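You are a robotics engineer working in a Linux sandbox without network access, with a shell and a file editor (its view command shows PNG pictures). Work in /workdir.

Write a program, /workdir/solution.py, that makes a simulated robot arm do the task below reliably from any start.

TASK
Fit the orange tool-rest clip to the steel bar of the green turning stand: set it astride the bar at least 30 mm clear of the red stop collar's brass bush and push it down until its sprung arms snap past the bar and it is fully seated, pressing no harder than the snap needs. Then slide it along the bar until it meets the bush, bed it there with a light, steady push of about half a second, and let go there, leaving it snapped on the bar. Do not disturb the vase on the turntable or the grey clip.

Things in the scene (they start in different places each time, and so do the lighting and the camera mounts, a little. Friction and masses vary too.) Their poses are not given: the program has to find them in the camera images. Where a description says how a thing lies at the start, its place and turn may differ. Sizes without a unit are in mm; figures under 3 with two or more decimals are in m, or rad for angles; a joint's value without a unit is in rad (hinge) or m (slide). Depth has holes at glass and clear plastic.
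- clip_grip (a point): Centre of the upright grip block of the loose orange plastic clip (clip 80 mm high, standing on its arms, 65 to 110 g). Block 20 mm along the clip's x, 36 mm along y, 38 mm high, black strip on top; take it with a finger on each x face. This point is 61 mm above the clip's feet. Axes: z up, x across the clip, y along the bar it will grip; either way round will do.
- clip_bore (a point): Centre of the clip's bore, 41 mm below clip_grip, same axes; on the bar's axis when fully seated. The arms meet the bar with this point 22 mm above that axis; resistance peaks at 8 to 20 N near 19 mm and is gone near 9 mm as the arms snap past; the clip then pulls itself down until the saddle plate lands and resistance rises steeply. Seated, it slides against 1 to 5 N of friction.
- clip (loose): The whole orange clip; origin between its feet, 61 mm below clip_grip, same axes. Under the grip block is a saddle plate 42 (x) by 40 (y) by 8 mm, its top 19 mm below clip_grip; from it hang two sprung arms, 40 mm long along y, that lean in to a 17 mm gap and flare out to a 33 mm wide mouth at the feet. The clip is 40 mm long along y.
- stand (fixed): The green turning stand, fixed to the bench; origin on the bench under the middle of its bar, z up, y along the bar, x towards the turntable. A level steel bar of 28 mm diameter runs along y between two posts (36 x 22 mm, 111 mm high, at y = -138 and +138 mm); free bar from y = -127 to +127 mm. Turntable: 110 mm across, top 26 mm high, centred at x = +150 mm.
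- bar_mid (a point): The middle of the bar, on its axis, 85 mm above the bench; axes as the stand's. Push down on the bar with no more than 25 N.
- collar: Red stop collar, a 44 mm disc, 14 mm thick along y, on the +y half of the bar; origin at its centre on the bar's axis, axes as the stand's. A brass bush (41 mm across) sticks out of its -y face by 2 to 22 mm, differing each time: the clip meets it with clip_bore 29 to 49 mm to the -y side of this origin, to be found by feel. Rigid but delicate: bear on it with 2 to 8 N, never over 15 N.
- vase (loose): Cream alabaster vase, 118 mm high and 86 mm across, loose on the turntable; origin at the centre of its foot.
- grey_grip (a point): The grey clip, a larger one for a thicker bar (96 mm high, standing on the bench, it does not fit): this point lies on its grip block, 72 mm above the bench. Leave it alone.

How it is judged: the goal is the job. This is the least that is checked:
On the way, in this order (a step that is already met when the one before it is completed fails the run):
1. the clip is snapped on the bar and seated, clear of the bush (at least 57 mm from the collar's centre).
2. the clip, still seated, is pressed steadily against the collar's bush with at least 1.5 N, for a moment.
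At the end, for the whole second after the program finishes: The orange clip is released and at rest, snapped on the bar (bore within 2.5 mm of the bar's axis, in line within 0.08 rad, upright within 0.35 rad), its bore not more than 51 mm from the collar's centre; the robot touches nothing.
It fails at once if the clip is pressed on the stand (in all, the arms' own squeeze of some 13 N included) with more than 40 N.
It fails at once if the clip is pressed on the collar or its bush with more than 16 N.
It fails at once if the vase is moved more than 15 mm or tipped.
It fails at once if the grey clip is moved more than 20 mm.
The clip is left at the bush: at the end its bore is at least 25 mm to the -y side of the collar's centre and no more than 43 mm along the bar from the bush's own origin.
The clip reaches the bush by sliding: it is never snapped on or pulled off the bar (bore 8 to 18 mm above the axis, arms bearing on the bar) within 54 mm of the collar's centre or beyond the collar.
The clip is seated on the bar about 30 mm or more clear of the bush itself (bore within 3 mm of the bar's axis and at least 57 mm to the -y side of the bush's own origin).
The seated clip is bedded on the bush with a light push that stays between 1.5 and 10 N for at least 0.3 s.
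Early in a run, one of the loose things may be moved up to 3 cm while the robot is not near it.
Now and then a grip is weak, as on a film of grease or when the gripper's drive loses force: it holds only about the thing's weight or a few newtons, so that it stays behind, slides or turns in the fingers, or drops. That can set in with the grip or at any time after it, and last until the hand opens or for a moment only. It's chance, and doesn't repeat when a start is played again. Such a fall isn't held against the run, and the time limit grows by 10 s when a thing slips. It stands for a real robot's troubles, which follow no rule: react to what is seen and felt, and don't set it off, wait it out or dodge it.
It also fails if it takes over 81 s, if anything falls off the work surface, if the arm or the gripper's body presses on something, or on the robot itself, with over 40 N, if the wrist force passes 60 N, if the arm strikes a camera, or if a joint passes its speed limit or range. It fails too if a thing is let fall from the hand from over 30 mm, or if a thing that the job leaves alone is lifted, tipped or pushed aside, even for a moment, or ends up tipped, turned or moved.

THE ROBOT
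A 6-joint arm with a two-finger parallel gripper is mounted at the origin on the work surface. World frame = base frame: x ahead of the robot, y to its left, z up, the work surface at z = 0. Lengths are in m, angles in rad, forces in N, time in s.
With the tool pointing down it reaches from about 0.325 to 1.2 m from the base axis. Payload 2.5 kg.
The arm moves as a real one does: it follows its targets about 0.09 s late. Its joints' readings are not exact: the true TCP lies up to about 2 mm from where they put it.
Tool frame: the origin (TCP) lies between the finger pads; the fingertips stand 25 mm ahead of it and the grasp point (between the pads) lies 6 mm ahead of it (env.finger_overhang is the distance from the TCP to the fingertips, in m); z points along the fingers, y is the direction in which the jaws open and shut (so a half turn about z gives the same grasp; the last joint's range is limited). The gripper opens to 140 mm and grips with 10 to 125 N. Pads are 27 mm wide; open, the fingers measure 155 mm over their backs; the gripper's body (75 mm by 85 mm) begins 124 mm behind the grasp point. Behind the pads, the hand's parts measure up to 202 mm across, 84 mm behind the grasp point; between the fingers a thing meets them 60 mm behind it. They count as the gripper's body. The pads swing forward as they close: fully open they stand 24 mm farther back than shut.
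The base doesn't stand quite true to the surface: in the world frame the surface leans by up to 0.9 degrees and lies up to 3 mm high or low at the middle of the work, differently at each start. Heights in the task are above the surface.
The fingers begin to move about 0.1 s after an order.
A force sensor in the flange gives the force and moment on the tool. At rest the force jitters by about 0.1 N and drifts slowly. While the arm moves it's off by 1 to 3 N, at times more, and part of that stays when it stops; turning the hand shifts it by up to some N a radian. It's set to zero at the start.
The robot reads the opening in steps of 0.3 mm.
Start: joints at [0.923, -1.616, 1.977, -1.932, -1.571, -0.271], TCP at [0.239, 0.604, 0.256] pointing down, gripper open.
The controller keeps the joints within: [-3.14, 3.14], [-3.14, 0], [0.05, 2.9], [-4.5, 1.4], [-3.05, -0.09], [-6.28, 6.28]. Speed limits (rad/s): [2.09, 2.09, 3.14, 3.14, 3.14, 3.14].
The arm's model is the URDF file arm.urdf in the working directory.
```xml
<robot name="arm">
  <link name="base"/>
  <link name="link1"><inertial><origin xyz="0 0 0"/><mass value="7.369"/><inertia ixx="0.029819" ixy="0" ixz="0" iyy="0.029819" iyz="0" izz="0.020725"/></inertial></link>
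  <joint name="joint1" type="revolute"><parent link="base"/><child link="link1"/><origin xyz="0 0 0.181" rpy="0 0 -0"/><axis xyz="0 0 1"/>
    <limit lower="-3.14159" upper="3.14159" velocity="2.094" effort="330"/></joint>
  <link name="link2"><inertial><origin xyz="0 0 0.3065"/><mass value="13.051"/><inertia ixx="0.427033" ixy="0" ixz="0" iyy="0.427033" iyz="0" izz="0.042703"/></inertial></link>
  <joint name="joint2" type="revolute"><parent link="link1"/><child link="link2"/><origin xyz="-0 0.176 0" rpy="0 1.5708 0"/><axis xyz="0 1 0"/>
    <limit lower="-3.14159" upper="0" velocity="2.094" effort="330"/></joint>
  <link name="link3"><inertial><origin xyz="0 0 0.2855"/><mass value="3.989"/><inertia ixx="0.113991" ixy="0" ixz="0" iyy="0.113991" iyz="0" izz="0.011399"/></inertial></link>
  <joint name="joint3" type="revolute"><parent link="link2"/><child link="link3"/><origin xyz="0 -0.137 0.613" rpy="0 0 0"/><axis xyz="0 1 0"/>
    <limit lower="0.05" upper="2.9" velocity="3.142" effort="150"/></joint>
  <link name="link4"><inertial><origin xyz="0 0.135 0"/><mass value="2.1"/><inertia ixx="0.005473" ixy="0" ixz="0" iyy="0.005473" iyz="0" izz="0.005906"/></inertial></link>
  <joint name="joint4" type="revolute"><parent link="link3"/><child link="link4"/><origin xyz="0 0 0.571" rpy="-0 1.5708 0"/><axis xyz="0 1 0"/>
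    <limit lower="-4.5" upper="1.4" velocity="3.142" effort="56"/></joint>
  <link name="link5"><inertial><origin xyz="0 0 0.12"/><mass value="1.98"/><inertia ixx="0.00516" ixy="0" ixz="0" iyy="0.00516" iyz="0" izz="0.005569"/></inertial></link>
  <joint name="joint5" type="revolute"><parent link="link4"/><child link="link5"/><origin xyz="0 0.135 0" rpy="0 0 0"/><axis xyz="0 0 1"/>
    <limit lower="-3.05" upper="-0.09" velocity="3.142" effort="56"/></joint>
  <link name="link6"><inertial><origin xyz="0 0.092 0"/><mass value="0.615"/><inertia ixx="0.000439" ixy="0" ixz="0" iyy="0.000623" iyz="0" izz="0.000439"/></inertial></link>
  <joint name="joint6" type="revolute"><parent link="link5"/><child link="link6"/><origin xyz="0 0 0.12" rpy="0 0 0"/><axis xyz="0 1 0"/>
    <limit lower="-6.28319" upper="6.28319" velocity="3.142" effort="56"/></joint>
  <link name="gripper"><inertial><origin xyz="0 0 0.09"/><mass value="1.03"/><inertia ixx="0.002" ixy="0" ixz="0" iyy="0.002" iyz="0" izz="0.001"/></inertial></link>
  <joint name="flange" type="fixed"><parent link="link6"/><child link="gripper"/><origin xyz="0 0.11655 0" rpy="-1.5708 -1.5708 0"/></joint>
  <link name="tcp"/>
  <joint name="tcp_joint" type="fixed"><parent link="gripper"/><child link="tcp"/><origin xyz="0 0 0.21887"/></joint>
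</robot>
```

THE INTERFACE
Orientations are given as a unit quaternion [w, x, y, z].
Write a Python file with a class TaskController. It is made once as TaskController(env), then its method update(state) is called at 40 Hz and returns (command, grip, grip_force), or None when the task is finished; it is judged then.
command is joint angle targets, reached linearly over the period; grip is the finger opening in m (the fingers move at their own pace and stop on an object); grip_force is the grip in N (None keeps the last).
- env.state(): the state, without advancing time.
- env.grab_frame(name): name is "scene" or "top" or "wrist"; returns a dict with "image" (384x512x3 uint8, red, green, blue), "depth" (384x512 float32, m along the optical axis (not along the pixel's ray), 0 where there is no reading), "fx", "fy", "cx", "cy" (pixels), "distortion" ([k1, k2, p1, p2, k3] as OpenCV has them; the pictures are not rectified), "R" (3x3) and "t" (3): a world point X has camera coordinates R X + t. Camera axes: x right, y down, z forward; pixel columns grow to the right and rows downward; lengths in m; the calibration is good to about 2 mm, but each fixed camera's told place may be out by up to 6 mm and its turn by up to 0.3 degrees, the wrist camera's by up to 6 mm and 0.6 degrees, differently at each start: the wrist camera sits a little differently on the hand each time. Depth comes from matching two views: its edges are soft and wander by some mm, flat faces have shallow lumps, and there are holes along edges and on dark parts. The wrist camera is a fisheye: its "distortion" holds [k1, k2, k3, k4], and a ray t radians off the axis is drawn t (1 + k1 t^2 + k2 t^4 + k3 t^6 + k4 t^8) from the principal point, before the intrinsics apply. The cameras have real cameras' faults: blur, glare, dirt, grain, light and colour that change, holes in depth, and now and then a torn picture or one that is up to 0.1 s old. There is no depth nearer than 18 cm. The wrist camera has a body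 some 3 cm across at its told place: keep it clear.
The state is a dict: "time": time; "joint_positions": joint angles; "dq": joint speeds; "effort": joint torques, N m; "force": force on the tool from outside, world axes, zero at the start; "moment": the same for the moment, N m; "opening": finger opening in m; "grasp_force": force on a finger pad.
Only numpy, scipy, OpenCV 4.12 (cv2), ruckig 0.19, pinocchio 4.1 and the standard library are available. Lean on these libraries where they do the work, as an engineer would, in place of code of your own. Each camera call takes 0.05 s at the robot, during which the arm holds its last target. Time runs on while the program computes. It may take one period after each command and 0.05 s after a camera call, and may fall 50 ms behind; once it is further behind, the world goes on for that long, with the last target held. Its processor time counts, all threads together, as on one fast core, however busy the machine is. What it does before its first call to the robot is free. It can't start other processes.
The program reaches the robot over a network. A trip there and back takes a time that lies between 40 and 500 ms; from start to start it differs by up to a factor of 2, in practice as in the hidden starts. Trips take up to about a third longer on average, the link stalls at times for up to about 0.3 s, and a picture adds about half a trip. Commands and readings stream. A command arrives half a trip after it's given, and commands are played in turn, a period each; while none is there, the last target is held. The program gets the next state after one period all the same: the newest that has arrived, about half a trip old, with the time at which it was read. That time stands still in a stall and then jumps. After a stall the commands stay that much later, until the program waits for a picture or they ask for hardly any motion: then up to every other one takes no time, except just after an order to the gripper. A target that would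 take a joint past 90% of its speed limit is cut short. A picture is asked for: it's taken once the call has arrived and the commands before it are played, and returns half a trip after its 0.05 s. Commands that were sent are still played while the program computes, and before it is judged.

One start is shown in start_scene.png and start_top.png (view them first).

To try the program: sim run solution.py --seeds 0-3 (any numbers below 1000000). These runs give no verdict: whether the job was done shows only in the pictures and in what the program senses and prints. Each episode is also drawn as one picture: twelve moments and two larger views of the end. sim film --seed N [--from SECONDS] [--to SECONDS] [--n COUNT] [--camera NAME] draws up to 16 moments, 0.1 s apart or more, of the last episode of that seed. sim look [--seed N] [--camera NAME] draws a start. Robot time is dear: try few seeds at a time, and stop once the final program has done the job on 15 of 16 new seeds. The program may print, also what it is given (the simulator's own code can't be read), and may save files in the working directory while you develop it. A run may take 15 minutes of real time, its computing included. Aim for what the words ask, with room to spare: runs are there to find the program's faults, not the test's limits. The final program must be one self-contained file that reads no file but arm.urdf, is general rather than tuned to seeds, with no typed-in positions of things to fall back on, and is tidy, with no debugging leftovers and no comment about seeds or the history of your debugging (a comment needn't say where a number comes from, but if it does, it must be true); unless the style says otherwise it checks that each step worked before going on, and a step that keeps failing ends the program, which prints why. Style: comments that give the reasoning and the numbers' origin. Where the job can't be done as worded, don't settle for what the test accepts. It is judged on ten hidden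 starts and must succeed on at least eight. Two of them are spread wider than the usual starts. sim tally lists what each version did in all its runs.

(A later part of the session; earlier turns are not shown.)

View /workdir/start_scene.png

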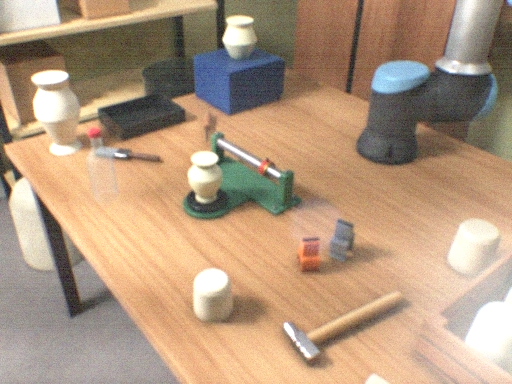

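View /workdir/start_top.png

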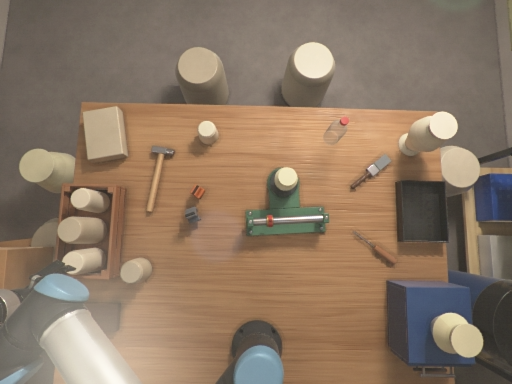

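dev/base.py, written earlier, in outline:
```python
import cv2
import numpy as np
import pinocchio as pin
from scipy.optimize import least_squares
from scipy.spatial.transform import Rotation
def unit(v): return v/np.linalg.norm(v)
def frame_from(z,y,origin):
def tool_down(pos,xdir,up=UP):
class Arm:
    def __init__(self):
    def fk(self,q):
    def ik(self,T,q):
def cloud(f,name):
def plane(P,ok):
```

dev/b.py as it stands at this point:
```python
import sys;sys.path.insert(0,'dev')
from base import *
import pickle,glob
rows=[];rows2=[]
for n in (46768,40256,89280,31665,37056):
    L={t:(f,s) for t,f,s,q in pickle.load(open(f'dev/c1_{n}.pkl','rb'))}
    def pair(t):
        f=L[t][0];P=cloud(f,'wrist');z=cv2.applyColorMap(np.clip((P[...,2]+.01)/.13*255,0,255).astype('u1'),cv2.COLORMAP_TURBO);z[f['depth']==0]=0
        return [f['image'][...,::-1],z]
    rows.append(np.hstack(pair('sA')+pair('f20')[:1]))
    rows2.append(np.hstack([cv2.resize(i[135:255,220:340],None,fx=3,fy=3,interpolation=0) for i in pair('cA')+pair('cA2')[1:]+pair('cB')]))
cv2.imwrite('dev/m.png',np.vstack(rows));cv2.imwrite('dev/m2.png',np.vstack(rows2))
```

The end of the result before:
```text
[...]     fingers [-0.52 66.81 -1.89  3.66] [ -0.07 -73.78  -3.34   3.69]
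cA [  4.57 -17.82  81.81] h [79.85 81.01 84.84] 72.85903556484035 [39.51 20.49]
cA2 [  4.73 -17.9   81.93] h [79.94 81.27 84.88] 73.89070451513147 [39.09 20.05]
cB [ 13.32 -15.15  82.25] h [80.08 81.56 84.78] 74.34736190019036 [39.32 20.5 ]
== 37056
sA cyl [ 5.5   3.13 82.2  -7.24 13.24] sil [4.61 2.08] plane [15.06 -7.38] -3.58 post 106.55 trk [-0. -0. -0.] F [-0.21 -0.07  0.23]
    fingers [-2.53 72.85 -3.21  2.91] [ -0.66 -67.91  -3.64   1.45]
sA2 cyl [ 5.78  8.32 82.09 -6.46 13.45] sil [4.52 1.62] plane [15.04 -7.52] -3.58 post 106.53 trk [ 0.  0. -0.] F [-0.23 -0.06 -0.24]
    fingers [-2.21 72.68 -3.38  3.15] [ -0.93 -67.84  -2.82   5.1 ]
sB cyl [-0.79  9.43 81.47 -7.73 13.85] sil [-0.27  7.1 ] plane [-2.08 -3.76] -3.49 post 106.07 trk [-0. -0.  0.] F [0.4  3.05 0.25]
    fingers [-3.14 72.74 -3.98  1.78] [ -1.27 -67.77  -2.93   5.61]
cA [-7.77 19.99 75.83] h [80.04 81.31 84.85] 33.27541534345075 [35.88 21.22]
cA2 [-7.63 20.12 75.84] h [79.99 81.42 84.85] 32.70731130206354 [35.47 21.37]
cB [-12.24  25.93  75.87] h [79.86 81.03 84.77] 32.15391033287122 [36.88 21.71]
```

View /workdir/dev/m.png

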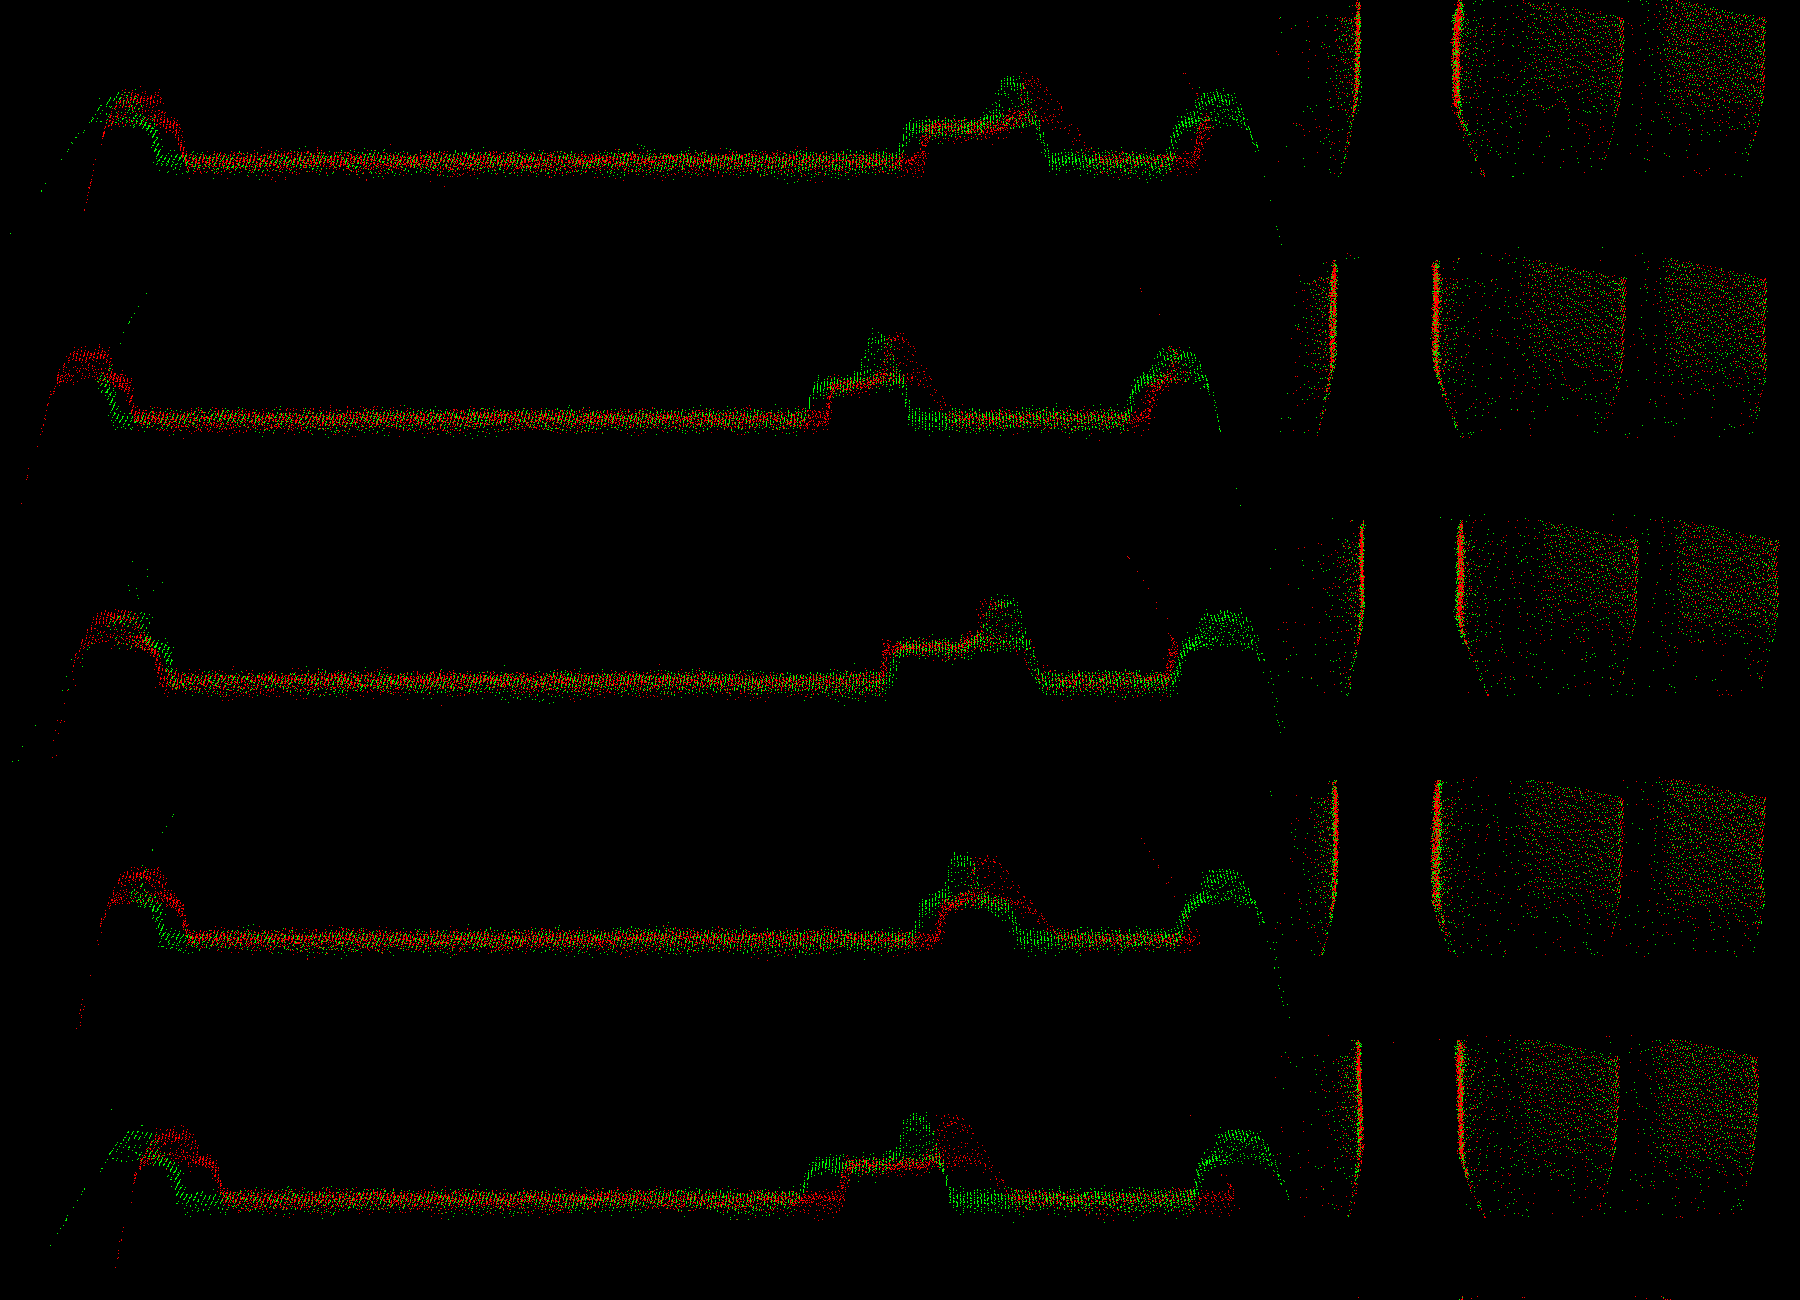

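```bash
cd /workdir; cat dev/base.py > dev/cap2.py; cat >> dev/cap2.py <<'E'
import pickle
def bar(P,ok,st):
    c=plane(P,ok);h=P[...,2]-P[...,:2]@c[:2]-c[2];up=unit(np.r_[-c[:2],1])
    o=st.translation.copy();o[2]=c@[o[0],o[1],1]+.085
    S=frame_from(up,st.rotation[:,1],o)
    Q=(P[ok]-S.translation)@S.rotation
    Q=Q[(abs(Q[:,0])<.035)&(abs(Q[:,1])<.115)&(Q[:,2]>.007)&(Q[:,2]<.035)]
    p=Q[Q[:,2]<.016]
    a=least_squares(lambda a:np.hypot(p[:,0]-a[0]-a[1]*p[:,1],p[:,2])-.014,[np.median(p[:,0]),0],loss='cauchy',f_scale=.0005).x
    p=Q[abs(Q[:,0]-a[0]-a[1]*Q[:,1])<.006];p=p[(p[:,1]>-.06)&(p[:,2]>.0172)]
    y=np.sort(p[:,1])[8]
    return frame_from(up,S.rotation@[a[1],1,0],S.act(np.array([a[0]+a[1]*y,y,0])))
class TaskController:
    def __init__(s,env):
        s.env=env;s.arm=Arm();s.g=s.run();s.q=None;s.grip=.14;s.log=[];s.tr=[];s.ph='';s.E=pin.SE3.Identity()
    def update(s,st):
        s.st=st
        if s.q is None: s.q=np.array(st['joint_positions']);s.T=s.arm.fk(s.q)
        try: next(s.g)
        except StopIteration:
            pickle.dump((s.log,s.tr,s.S.homogeneous,s.E.homogeneous),open(s.fn,'wb'));print(s.fn);return None
        s.tr.append((s.ph,st,s.q))
        return s.q,s.grip,70
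    def move(s,T,dur,w=8):
        T0=s.T;w_=pin.log3(T.rotation@T0.rotation.T);n=int(dur/DT)
        for i in range(1,n+1):
            u=i/n;u=u**3*(10-15*u+6*u*u)
            s.T=pin.SE3(pin.exp3(w_*u)@T0.rotation,T0.translation+u*(T.translation-T0.translation));s.q=s.arm.ik(s.T,s.q);yield
        for i in range(w): yield
    def grab(s,tag,c='wrist'):
        f=s.env.grab_frame(c);s.log.append((tag,f,s.env.state(),s.q));return f
    def look(s,tag):
        f=s.grab(tag);C=s.T*s.E*s.T.inverse()
        return cloud(f,'wrist')@C.rotation.T+C.translation,f['depth']>0
    def step(s,d):
        s.T=pin.SE3(s.T.rotation,s.T.translation+s.S.rotation@np.array(d));s.q=s.arm.ik(s.T,s.q)
    def F(s): return s.S.rotation.T@(s.st['force']-s.f0)
    def run(s):
        top=s.grab('top','top');clip,st=coarse(top,s.grab('scene','scene'))
        s.fn='dev/c2_%d.pkl'%(abs(hash(float(top['t'][0])))%100000)
        y=st.rotation[:,1];y2=pin.exp3(-UP*3.0)@y
        yield from s.move(tool_down(st.translation+UP*.18,y2),2.6)
        TB=s.T;MB=TB.actInv(bar(*s.look('sB'),st))
        yield from s.move(tool_down(st.translation+UP*.18,y),2.3)
        TA=s.T;MA=TA.actInv(bar(*s.look('sA'),st))
        mk=lambda a:pin.exp6(np.array([a[0],a[1],0,a[2],a[3],0]))
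        r=least_squares(lambda a:pin.log6((TA*mk(a)*MA).actInv(TB*mk(a)*MB)).vector*[1,1,1,.2,.2,.1],np.zeros(4))
        print(r.x*1e3,r.fun*1e3);s.E=mk(r.x);S=s.S=TA*s.E*MA;up=S.rotation[:,2];y=S.rotation[:,1]
        yield from s.move(tool_down(clip+UP*.15-y*.06+S.rotation[:,0]*.019,y),1.5)
        P,ok=s.look('c');c=plane(P,ok);h=P[...,2]-P[...,:2]@c[:2]-c[2]
        k=ok&(np.hypot(*(P-clip)[...,:2].transpose(2,0,1))<.05)&(h>.074)&(h<.09)
        n,lab,stt,_=cv2.connectedComponentsWithStats(k.astype('u1'));p=P[lab==1+stt[1:,4].argmax()]
        d=np.r_[np.linalg.svd(p[:,:2]-p[:,:2].mean(0),full_matrices=False)[2][0],0];d*=np.sign(d@y)
        o=p.mean(0);o[2]=c@[o[0],o[1],1]+.08;o-=up*.08
        s.grip=.034
        yield from s.move(tool_down(o+up*.125,d,up),1.5);s.grab('pre')
        yield from s.move(tool_down(o+up*.073,d,up),1.3);s.grab('open')
        s.ph='close';s.grip=0
        for i in range(30): yield
        s.grab('closed');s.ph='lift'
        yield from s.move(tool_down(o+up*.21,d,up),1.3);s.grab('lift');s.ph='carry'
        seat=S.act(np.array([0,-.058,.053]))
        yield from s.move(tool_down(seat+up*.07,y,up),2,0)
        yield from s.move(tool_down(seat+up*.027,y,up),1.2,16);s.grab('hover');yield
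        s.f0=s.st['force'];s.ph='push'
        for i in range(600):
            z=(s.T.translation-seat)@up;F=s.F()
            if F[2]>23 or (z<.005 and F[2]>4) or z<-.004: break
            s.step([0,0,-DT*(.004 if z>.003 else .0015)]);yield
        s.ph='hold'
        for i in range(30): yield
        s.grab('seat');s.ph='relax'
        for i in range(60):
            F=s.F();s.step([F[0]*2e-6,0,F[2]*1e-6]);yield
        s.ph='slide';fs=[]
        for i in range(900):
            d=(s.T.translation-seat)@y;F=s.F();fs.append(F[1])
            if F[1]<-11 or (d>.02 and F[1]<np.median(fs)-3) or d>.044: break
            s.step([0,DT*(.008 if d<.032 else .0015),0]);yield
        s.ph='bed'
        for i in range(50): yield
        s.grab('bed');s.grip=.04;s.ph='rel'
        for i in range(30): yield
        s.grab('rel')
        yield from s.move(pin.SE3(s.T.rotation,s.T.translation+up*.06),1.2);s.grab('end')
E
sim run dev/cap2.py --seeds 1-3
cat > dev/plot.py <<'E'
import cv2,numpy as np
def plot(t,series,W=1700,H=260,lim=None,marks=()):
    im=np.full((H,W,3),255,'u1');v=np.concatenate([s for _,s in series]);lo,hi=lim or (v.min(),v.max()+1e-9)
    X=lambda t:(45+(t-T0)/(T1-T0)*(W-55));T0,T1=t[0],t[-1];Y=lambda v:H-12-(v-lo)/(hi-lo)*(H-24)
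    stp=10**np.floor(np.log10((hi-lo)/2.5));stp*=2 if (hi-lo)/stp>12 else 1
    for g in np.arange(np.ceil(lo/stp)*stp,hi,stp):
        cv2.line(im,(45,int(Y(g))),(W,int(Y(g))),(220,)*3);cv2.putText(im,'%.3g'%round(g,6),(0,int(Y(g))+4),0,.4,(0,0,0))
    for g in range(int(T0)+1,int(T1)+1): cv2.line(im,(int(X(g)),0),(int(X(g)),H),(235,)*3);cv2.putText(im,str(g),(int(X(g)),H-2),0,.35,(0,0,0))
    for tt,n in marks: cv2.line(im,(int(X(tt)),0),(int(X(tt)),H),(120,)*3);cv2.putText(im,n,(int(X(tt))+2,24),0,.4,(0,0,0))
    for i,((n,s),c) in enumerate(zip(series,[(0,0,220),(0,150,0),(220,0,0),(0,0,0),(180,0,180)])):
        cv2.polylines(im,[np.c_[X(t),Y(np.clip(s,lo,hi))].astype('i4')],False,c,1,cv2.LINE_AA);cv2.putText(im,n,(60+i*90,11),0,.45,c)
    return im
E
cat > dev/d.py <<'E'
import sys;sys.path.insert(0,'dev')
from base import *
from plot import plot
import pickle,glob
arm=Arm();R=[];I=[]
for fn in sorted(glob.glob('dev/c2_*')):
    log,tr,S,E=pickle.load(open(fn,'rb'));print(fn)
    i0=[p for p,_,_ in tr].index('push');print([(round(s['opening']*1e3,1),round(s['grasp_force'])) for p,s,_ in tr if p=='close']);tr=tr[i0:]
    t=np.array([s['time'] for _,s,_ in tr]);F=np.array([s['force'] for _,s,_ in tr]);F=(F-F[0])@S[:3,:3]
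    pm=(np.array([arm.fk(s['joint_positions']).translation for _,s,_ in tr])-S[:3,3])@S[:3,:3]*1e3-[0,-58,53]
    pc=(np.array([arm.fk(q).translation for _,s,q in tr])-S[:3,3])@S[:3,:3]*1e3-[0,-58,53]
    mk=[(t[i],tr[i][0]) for i in range(len(tr)) if i==0 or tr[i][0]!=tr[i-1][0]]
    R+=[plot(t,list(zip('xyz',F.T)),marks=mk,H=380),plot(t,[('y',pm[:,1]),('z',pm[:,2]),('yc',pc[:,1]),('zc',pc[:,2])],H=200)]
    L={t:f for t,f,s,q in log};r=[];r2=[]
    for k in('open','lift','hover','seat','bed','end'):
        f=L[k];z=cv2.applyColorMap(np.clip((f['depth']-.17)/.15*255,0,255).astype('u1'),cv2.COLORMAP_TURBO);z[f['depth']==0]=0
        r.append(cv2.resize(f['image'][140:290,210:360,::-1],None,fx=2,fy=2));r2.append(cv2.resize(z[140:290,210:360],None,fx=2,fy=2,interpolation=0))
    I+=[np.hstack(r),np.hstack(r2)]
cv2.imwrite('dev/m.png',np.vstack(R));cv2.imwrite('dev/m2.png',np.vstack(I))
E
python3 dev/d.py
```

View /workdir/dev/m.png

View /workdir/dev/m2.png

```text
seed 1: ran (43.5 s, 0.15 s of it while the program computed)
  peaks (forces smoothed over 0.04 s; joint_speed as a share of its limit): {'wrist_N': 12.63, 'joint_speed': 0.78}
  printed:
    cand 0.823401153087616 0.24948453903198242 (0.07134561240673065, 0.06973724812269211) 0.08313031834077059 [np.float64(0.00546956825322936), np.float64(0.032349809124148775)]
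    stand 0.596932590007782 -0.05645473301410675 (0.04445469379425049, 0.3043070137500763) 0.10742986671816002
    cand 0.6131991147994995 0.25828149914741516 (0.049223270267248154, 0.04148663207888603) 0.09416577326670438 [np.float64(-0.005852735962378897), np.float64(0.025586427767679373)]
    cand 0.4646283686161041 0.12585921585559845 (0.03563462570309639, 0.04072950780391693) 0.08452618875612852 [np.float64(0.19181505779443916), np.float64(0.3384592501058365)]
    [ 2.2274781   3.64080007 -2.25177824  2.56293465] [ 1.06296880e-04 -5.85921488e-06 -7.94958630e-03  1.54059478e-03
      1.90421066e-04  2.21603337e-02]
    dev/c2_40256.pkl
seed 2: ran (50.17 s, 0.1 s of it while the program computed)
  peaks (forces smoothed over 0.04 s; joint_speed as a share of its limit): {'wrist_N': 11.96, 'joint_speed': 0.78}
  printed:
    stand 0.5810993313789368 -0.13429999351501465 (0.3118189871311188, 0.05120376497507095) 0.10586974461561831
    cand 0.6019245982170105 0.33440908789634705 (0.033805280923843384, 0.03822552040219307) 0.08547398812002706 [np.float64(0.24816813811345032), np.float64(0.29973966104485444)]
    cand 0.4456717371940613 0.17722240090370178 (0.04774490371346474, 0.04271821677684784) 0.0924853707080589 [np.float64(0.03258440183507825), np.float64(0.026034145576670723)]
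    [ 4.38988386 -1.39122499  4.41566245 -0.37345228] [-3.59083389e-07  4.36989262e-06  5.75005837e-04 -1.12992833e-04
     -5.19110182e-04 -1.28123864e-01]
    dev/c2_6896.pkl
seed 3: ran (43.39 s, 0.18 s of it while the program computed)
  peaks (forces smoothed over 0.04 s; joint_speed as a share of its limit): {'wrist_N': 12.88, 'joint_speed': 0.78}
  printed:
    cand 0.7766757011413574 0.16937127709388733 (0.07652821391820908, 0.0734710544347763) 0.0810951830044301 [np.float64(0.01318494798638633), np.float64(0.0001617243967472345)]
    cand 0.6019225716590881 0.2837388515472412 (0.05677951127290726, 0.03778703883290291) 0.09200028514857841 [np.float64(0.03541175721291634), np.float64(0.034070721597157586)]
    cand 0.5156426429748535 0.1522359997034073 (0.04414578527212143, 0.03545376658439636) 0.08317430788339575 [np.float64(0.23031359849428432), np.float64(0.2703750261889797)]
    stand 0.5174240469932556 -0.10617059469223022 (0.050240058451890945, 0.3083122670650482) 0.10629721256227087
    [-0.68602009 -0.32198407 -4.56232754  2.6259618 ] [1.46349203e-05 4.02594503e-07 1.04836173e-03 3.29612503e-04
     2.66045917e-06 8.49761777e-02]
    dev/c2_21024.pkl
seed 1 drawn, picture: /workdir/pics/film_10_1.png
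seed 2 drawn, picture: /workdir/pics/film_10_2.png
seed 3 drawn, picture: /workdir/pics/film_10_3.png
3 run
dev/c2_21024.pkl
[(34.1, 0), (34.1, 0), (34.1, 0), (34.1, 0), (34.1, 0), (34.1, 0), (34.1, 0), (34.1, 0), (34.1, 0), (28.0, 0), (22.0, 0), (17.3, 68), (17.3, 69), (17.3, 69), (17.3, 69), (17.3, 69), (17.3, 69), (17.3, 69), (17.3, 69), (17.3, 69), (17.3, 69), (17.3, 69), (17.3, 69), (17.3, 69), (17.3, 69), (17.3, 69), (17.3, 69), (17.3, 69), (17.3, 69), (17.3, 69)]
dev/c2_40256.pkl
[(34.1, 0), (34.1, 0), (34.1, 0), (34.1, 0), (34.1, 0), (34.1, 0), (34.1, 0), (34.1, 0), (34.1, 0), (34.1, 0), (31.8, 0), (26.0, 0), (19.9, 4), (17.6, 69), (17.6, 69), (17.6, 69), (17.6, 69), (17.6, 69), (17.6, 69), (17.6, 69), (17.6, 69), (17.6, 69), (17.6, 69), (17.6, 69), (17.6, 69), (17.6, 69), (17.6, 69), (17.6, 69), (17.6, 69), (17.6, 69)]
dev/c2_6896.pkl
[(34.1, 0), (34.1, 0), (34.1, 0), (34.1, 0), (34.1, 0), (34.1, 0), (34.1, 0), (34.1, 0), (34.1, 0), (34.1, 0), (34.1, 0), (34.1, 0), (26.0, 0), (18.5, 39), (17.6, 69), (17.6, 69), (17.6, 69), (17.6, 69), (17.6, 69), (17.6, 69), (17.6, 69), (17.6, 69), (17.6, 69), (17.6, 69), (18.8, 37), (19.4, 20), (19.4, 18), (19.4, 17), (19.4, 16), (19.4, 16)]
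```

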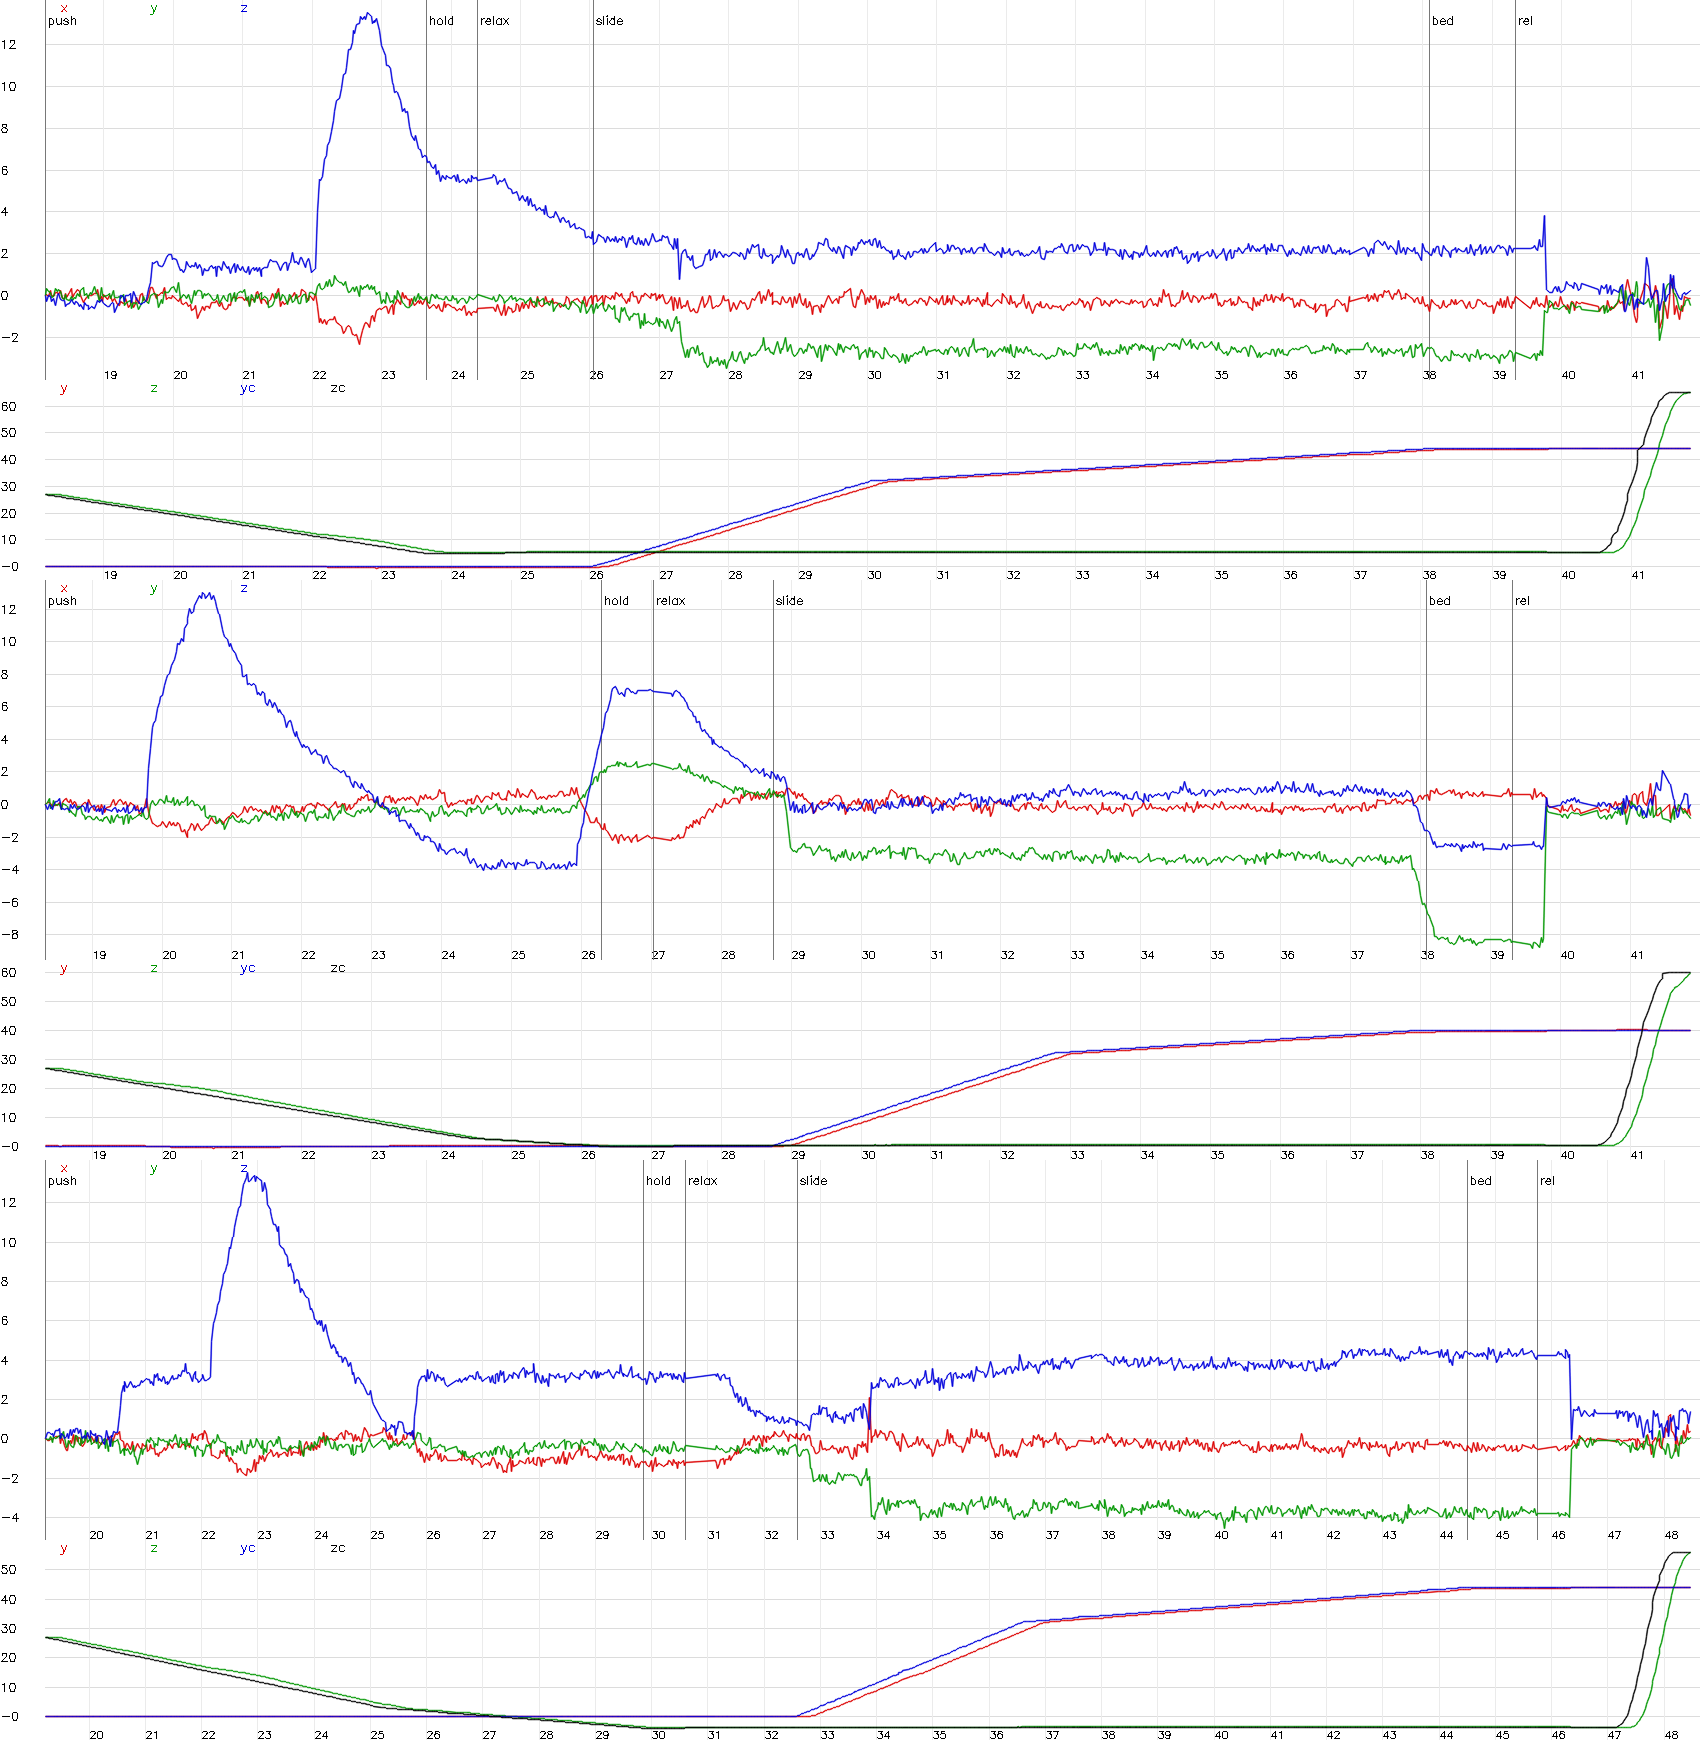

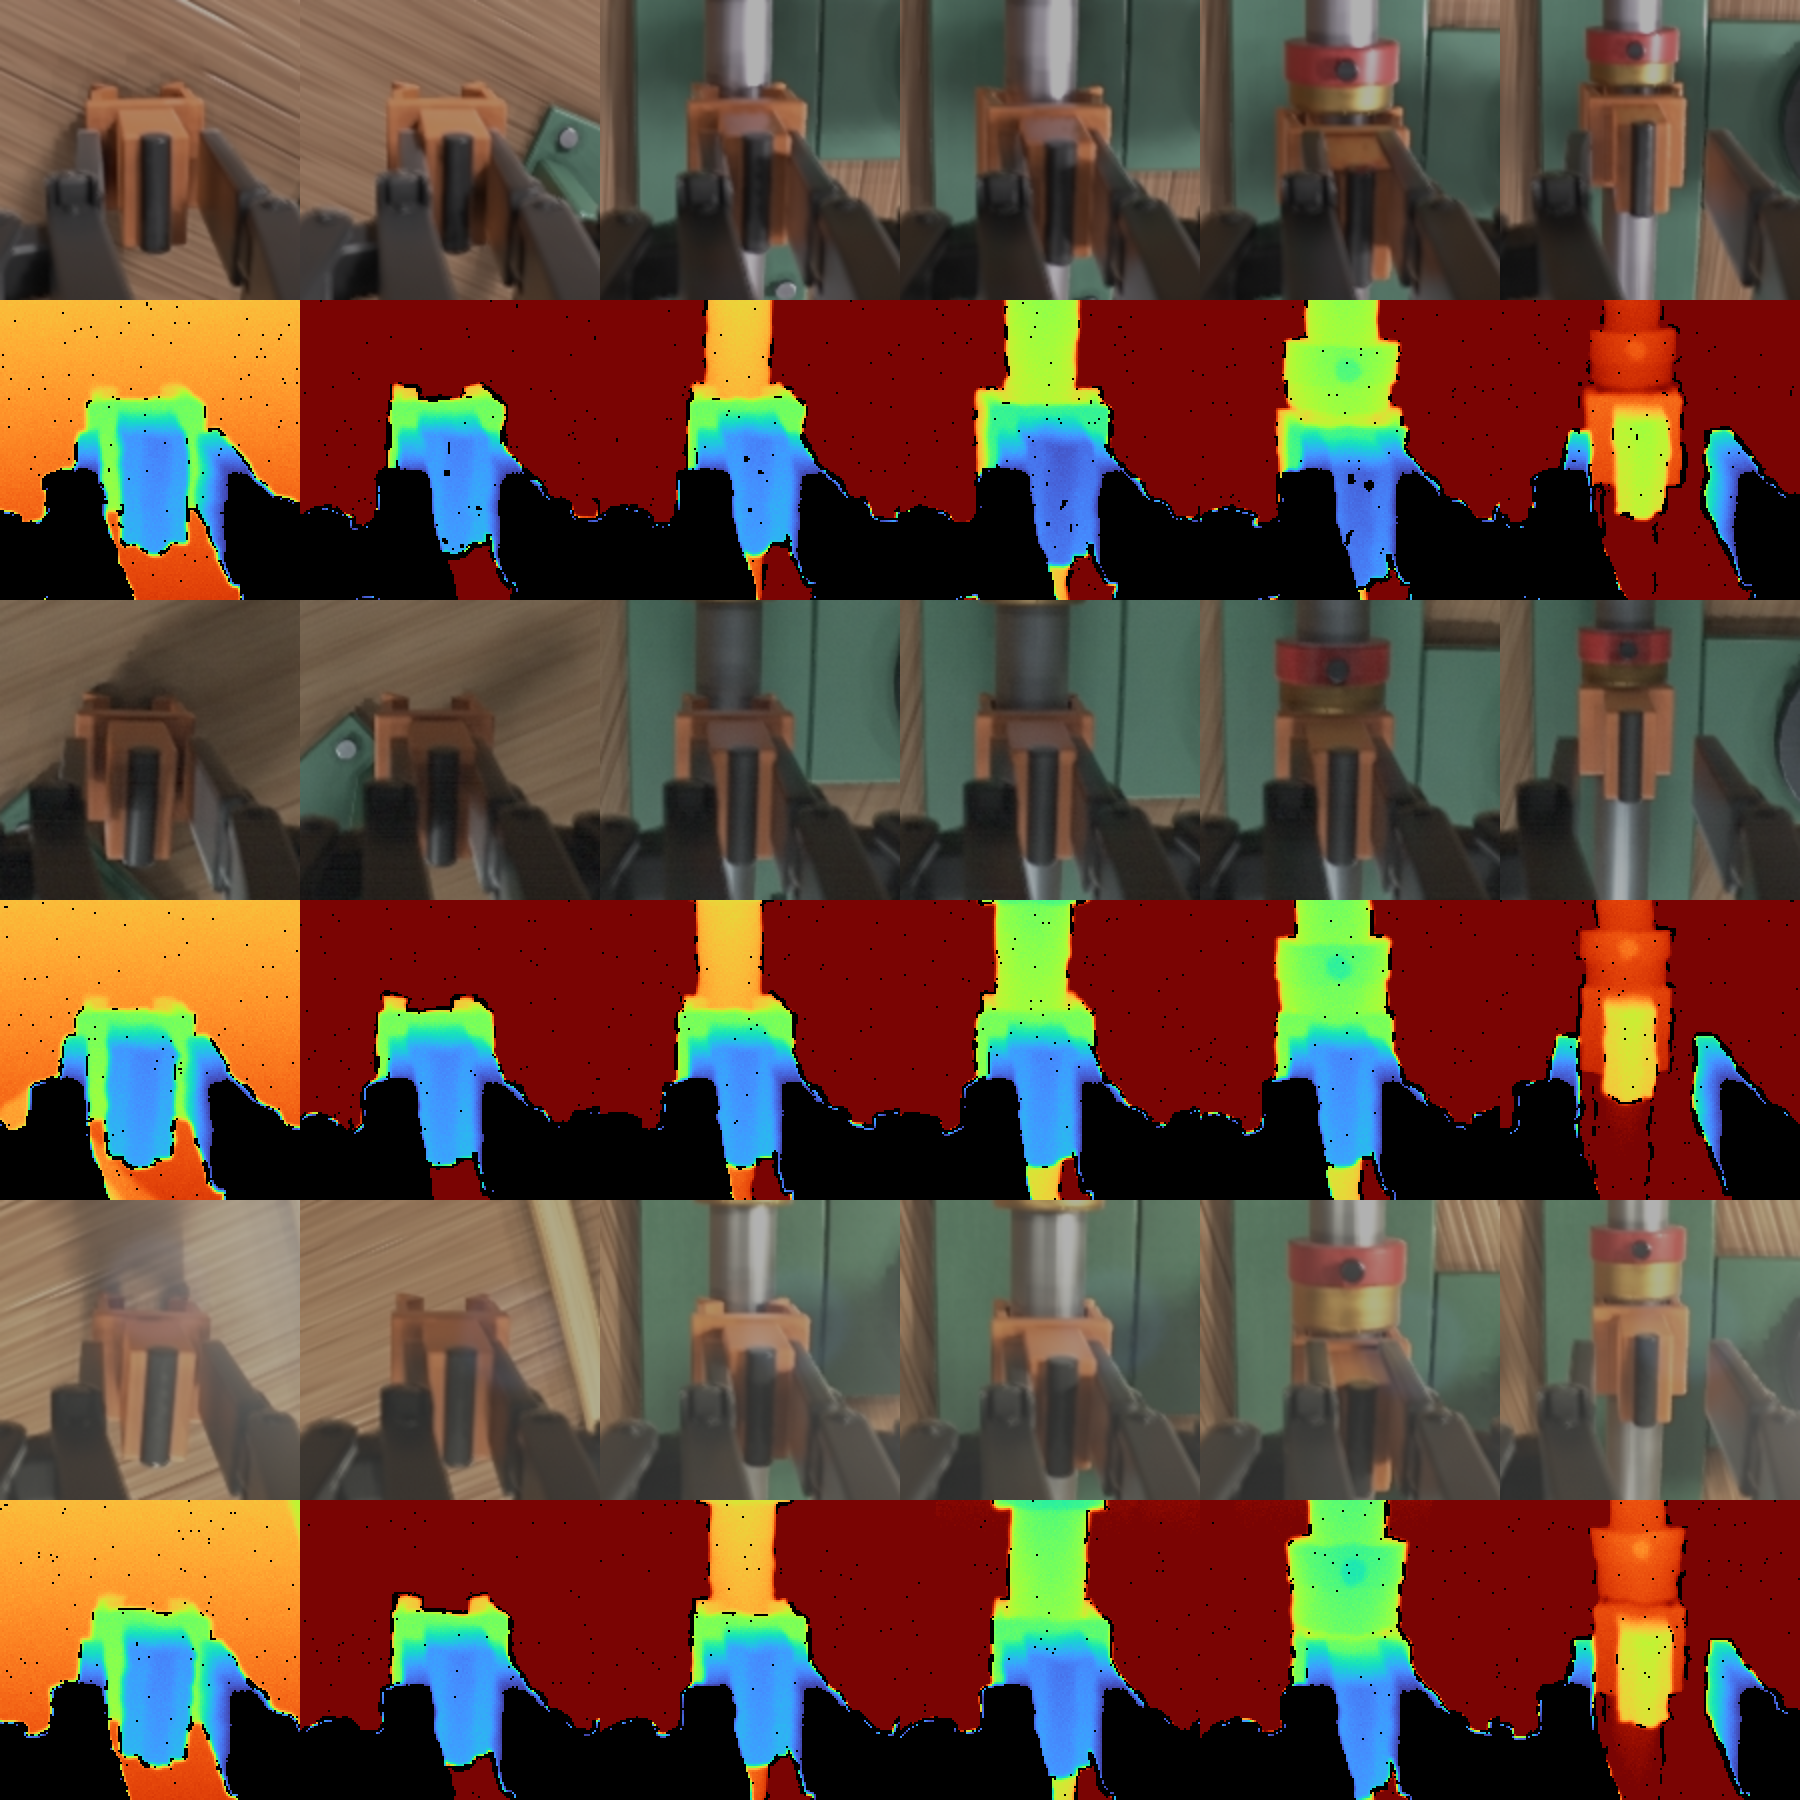

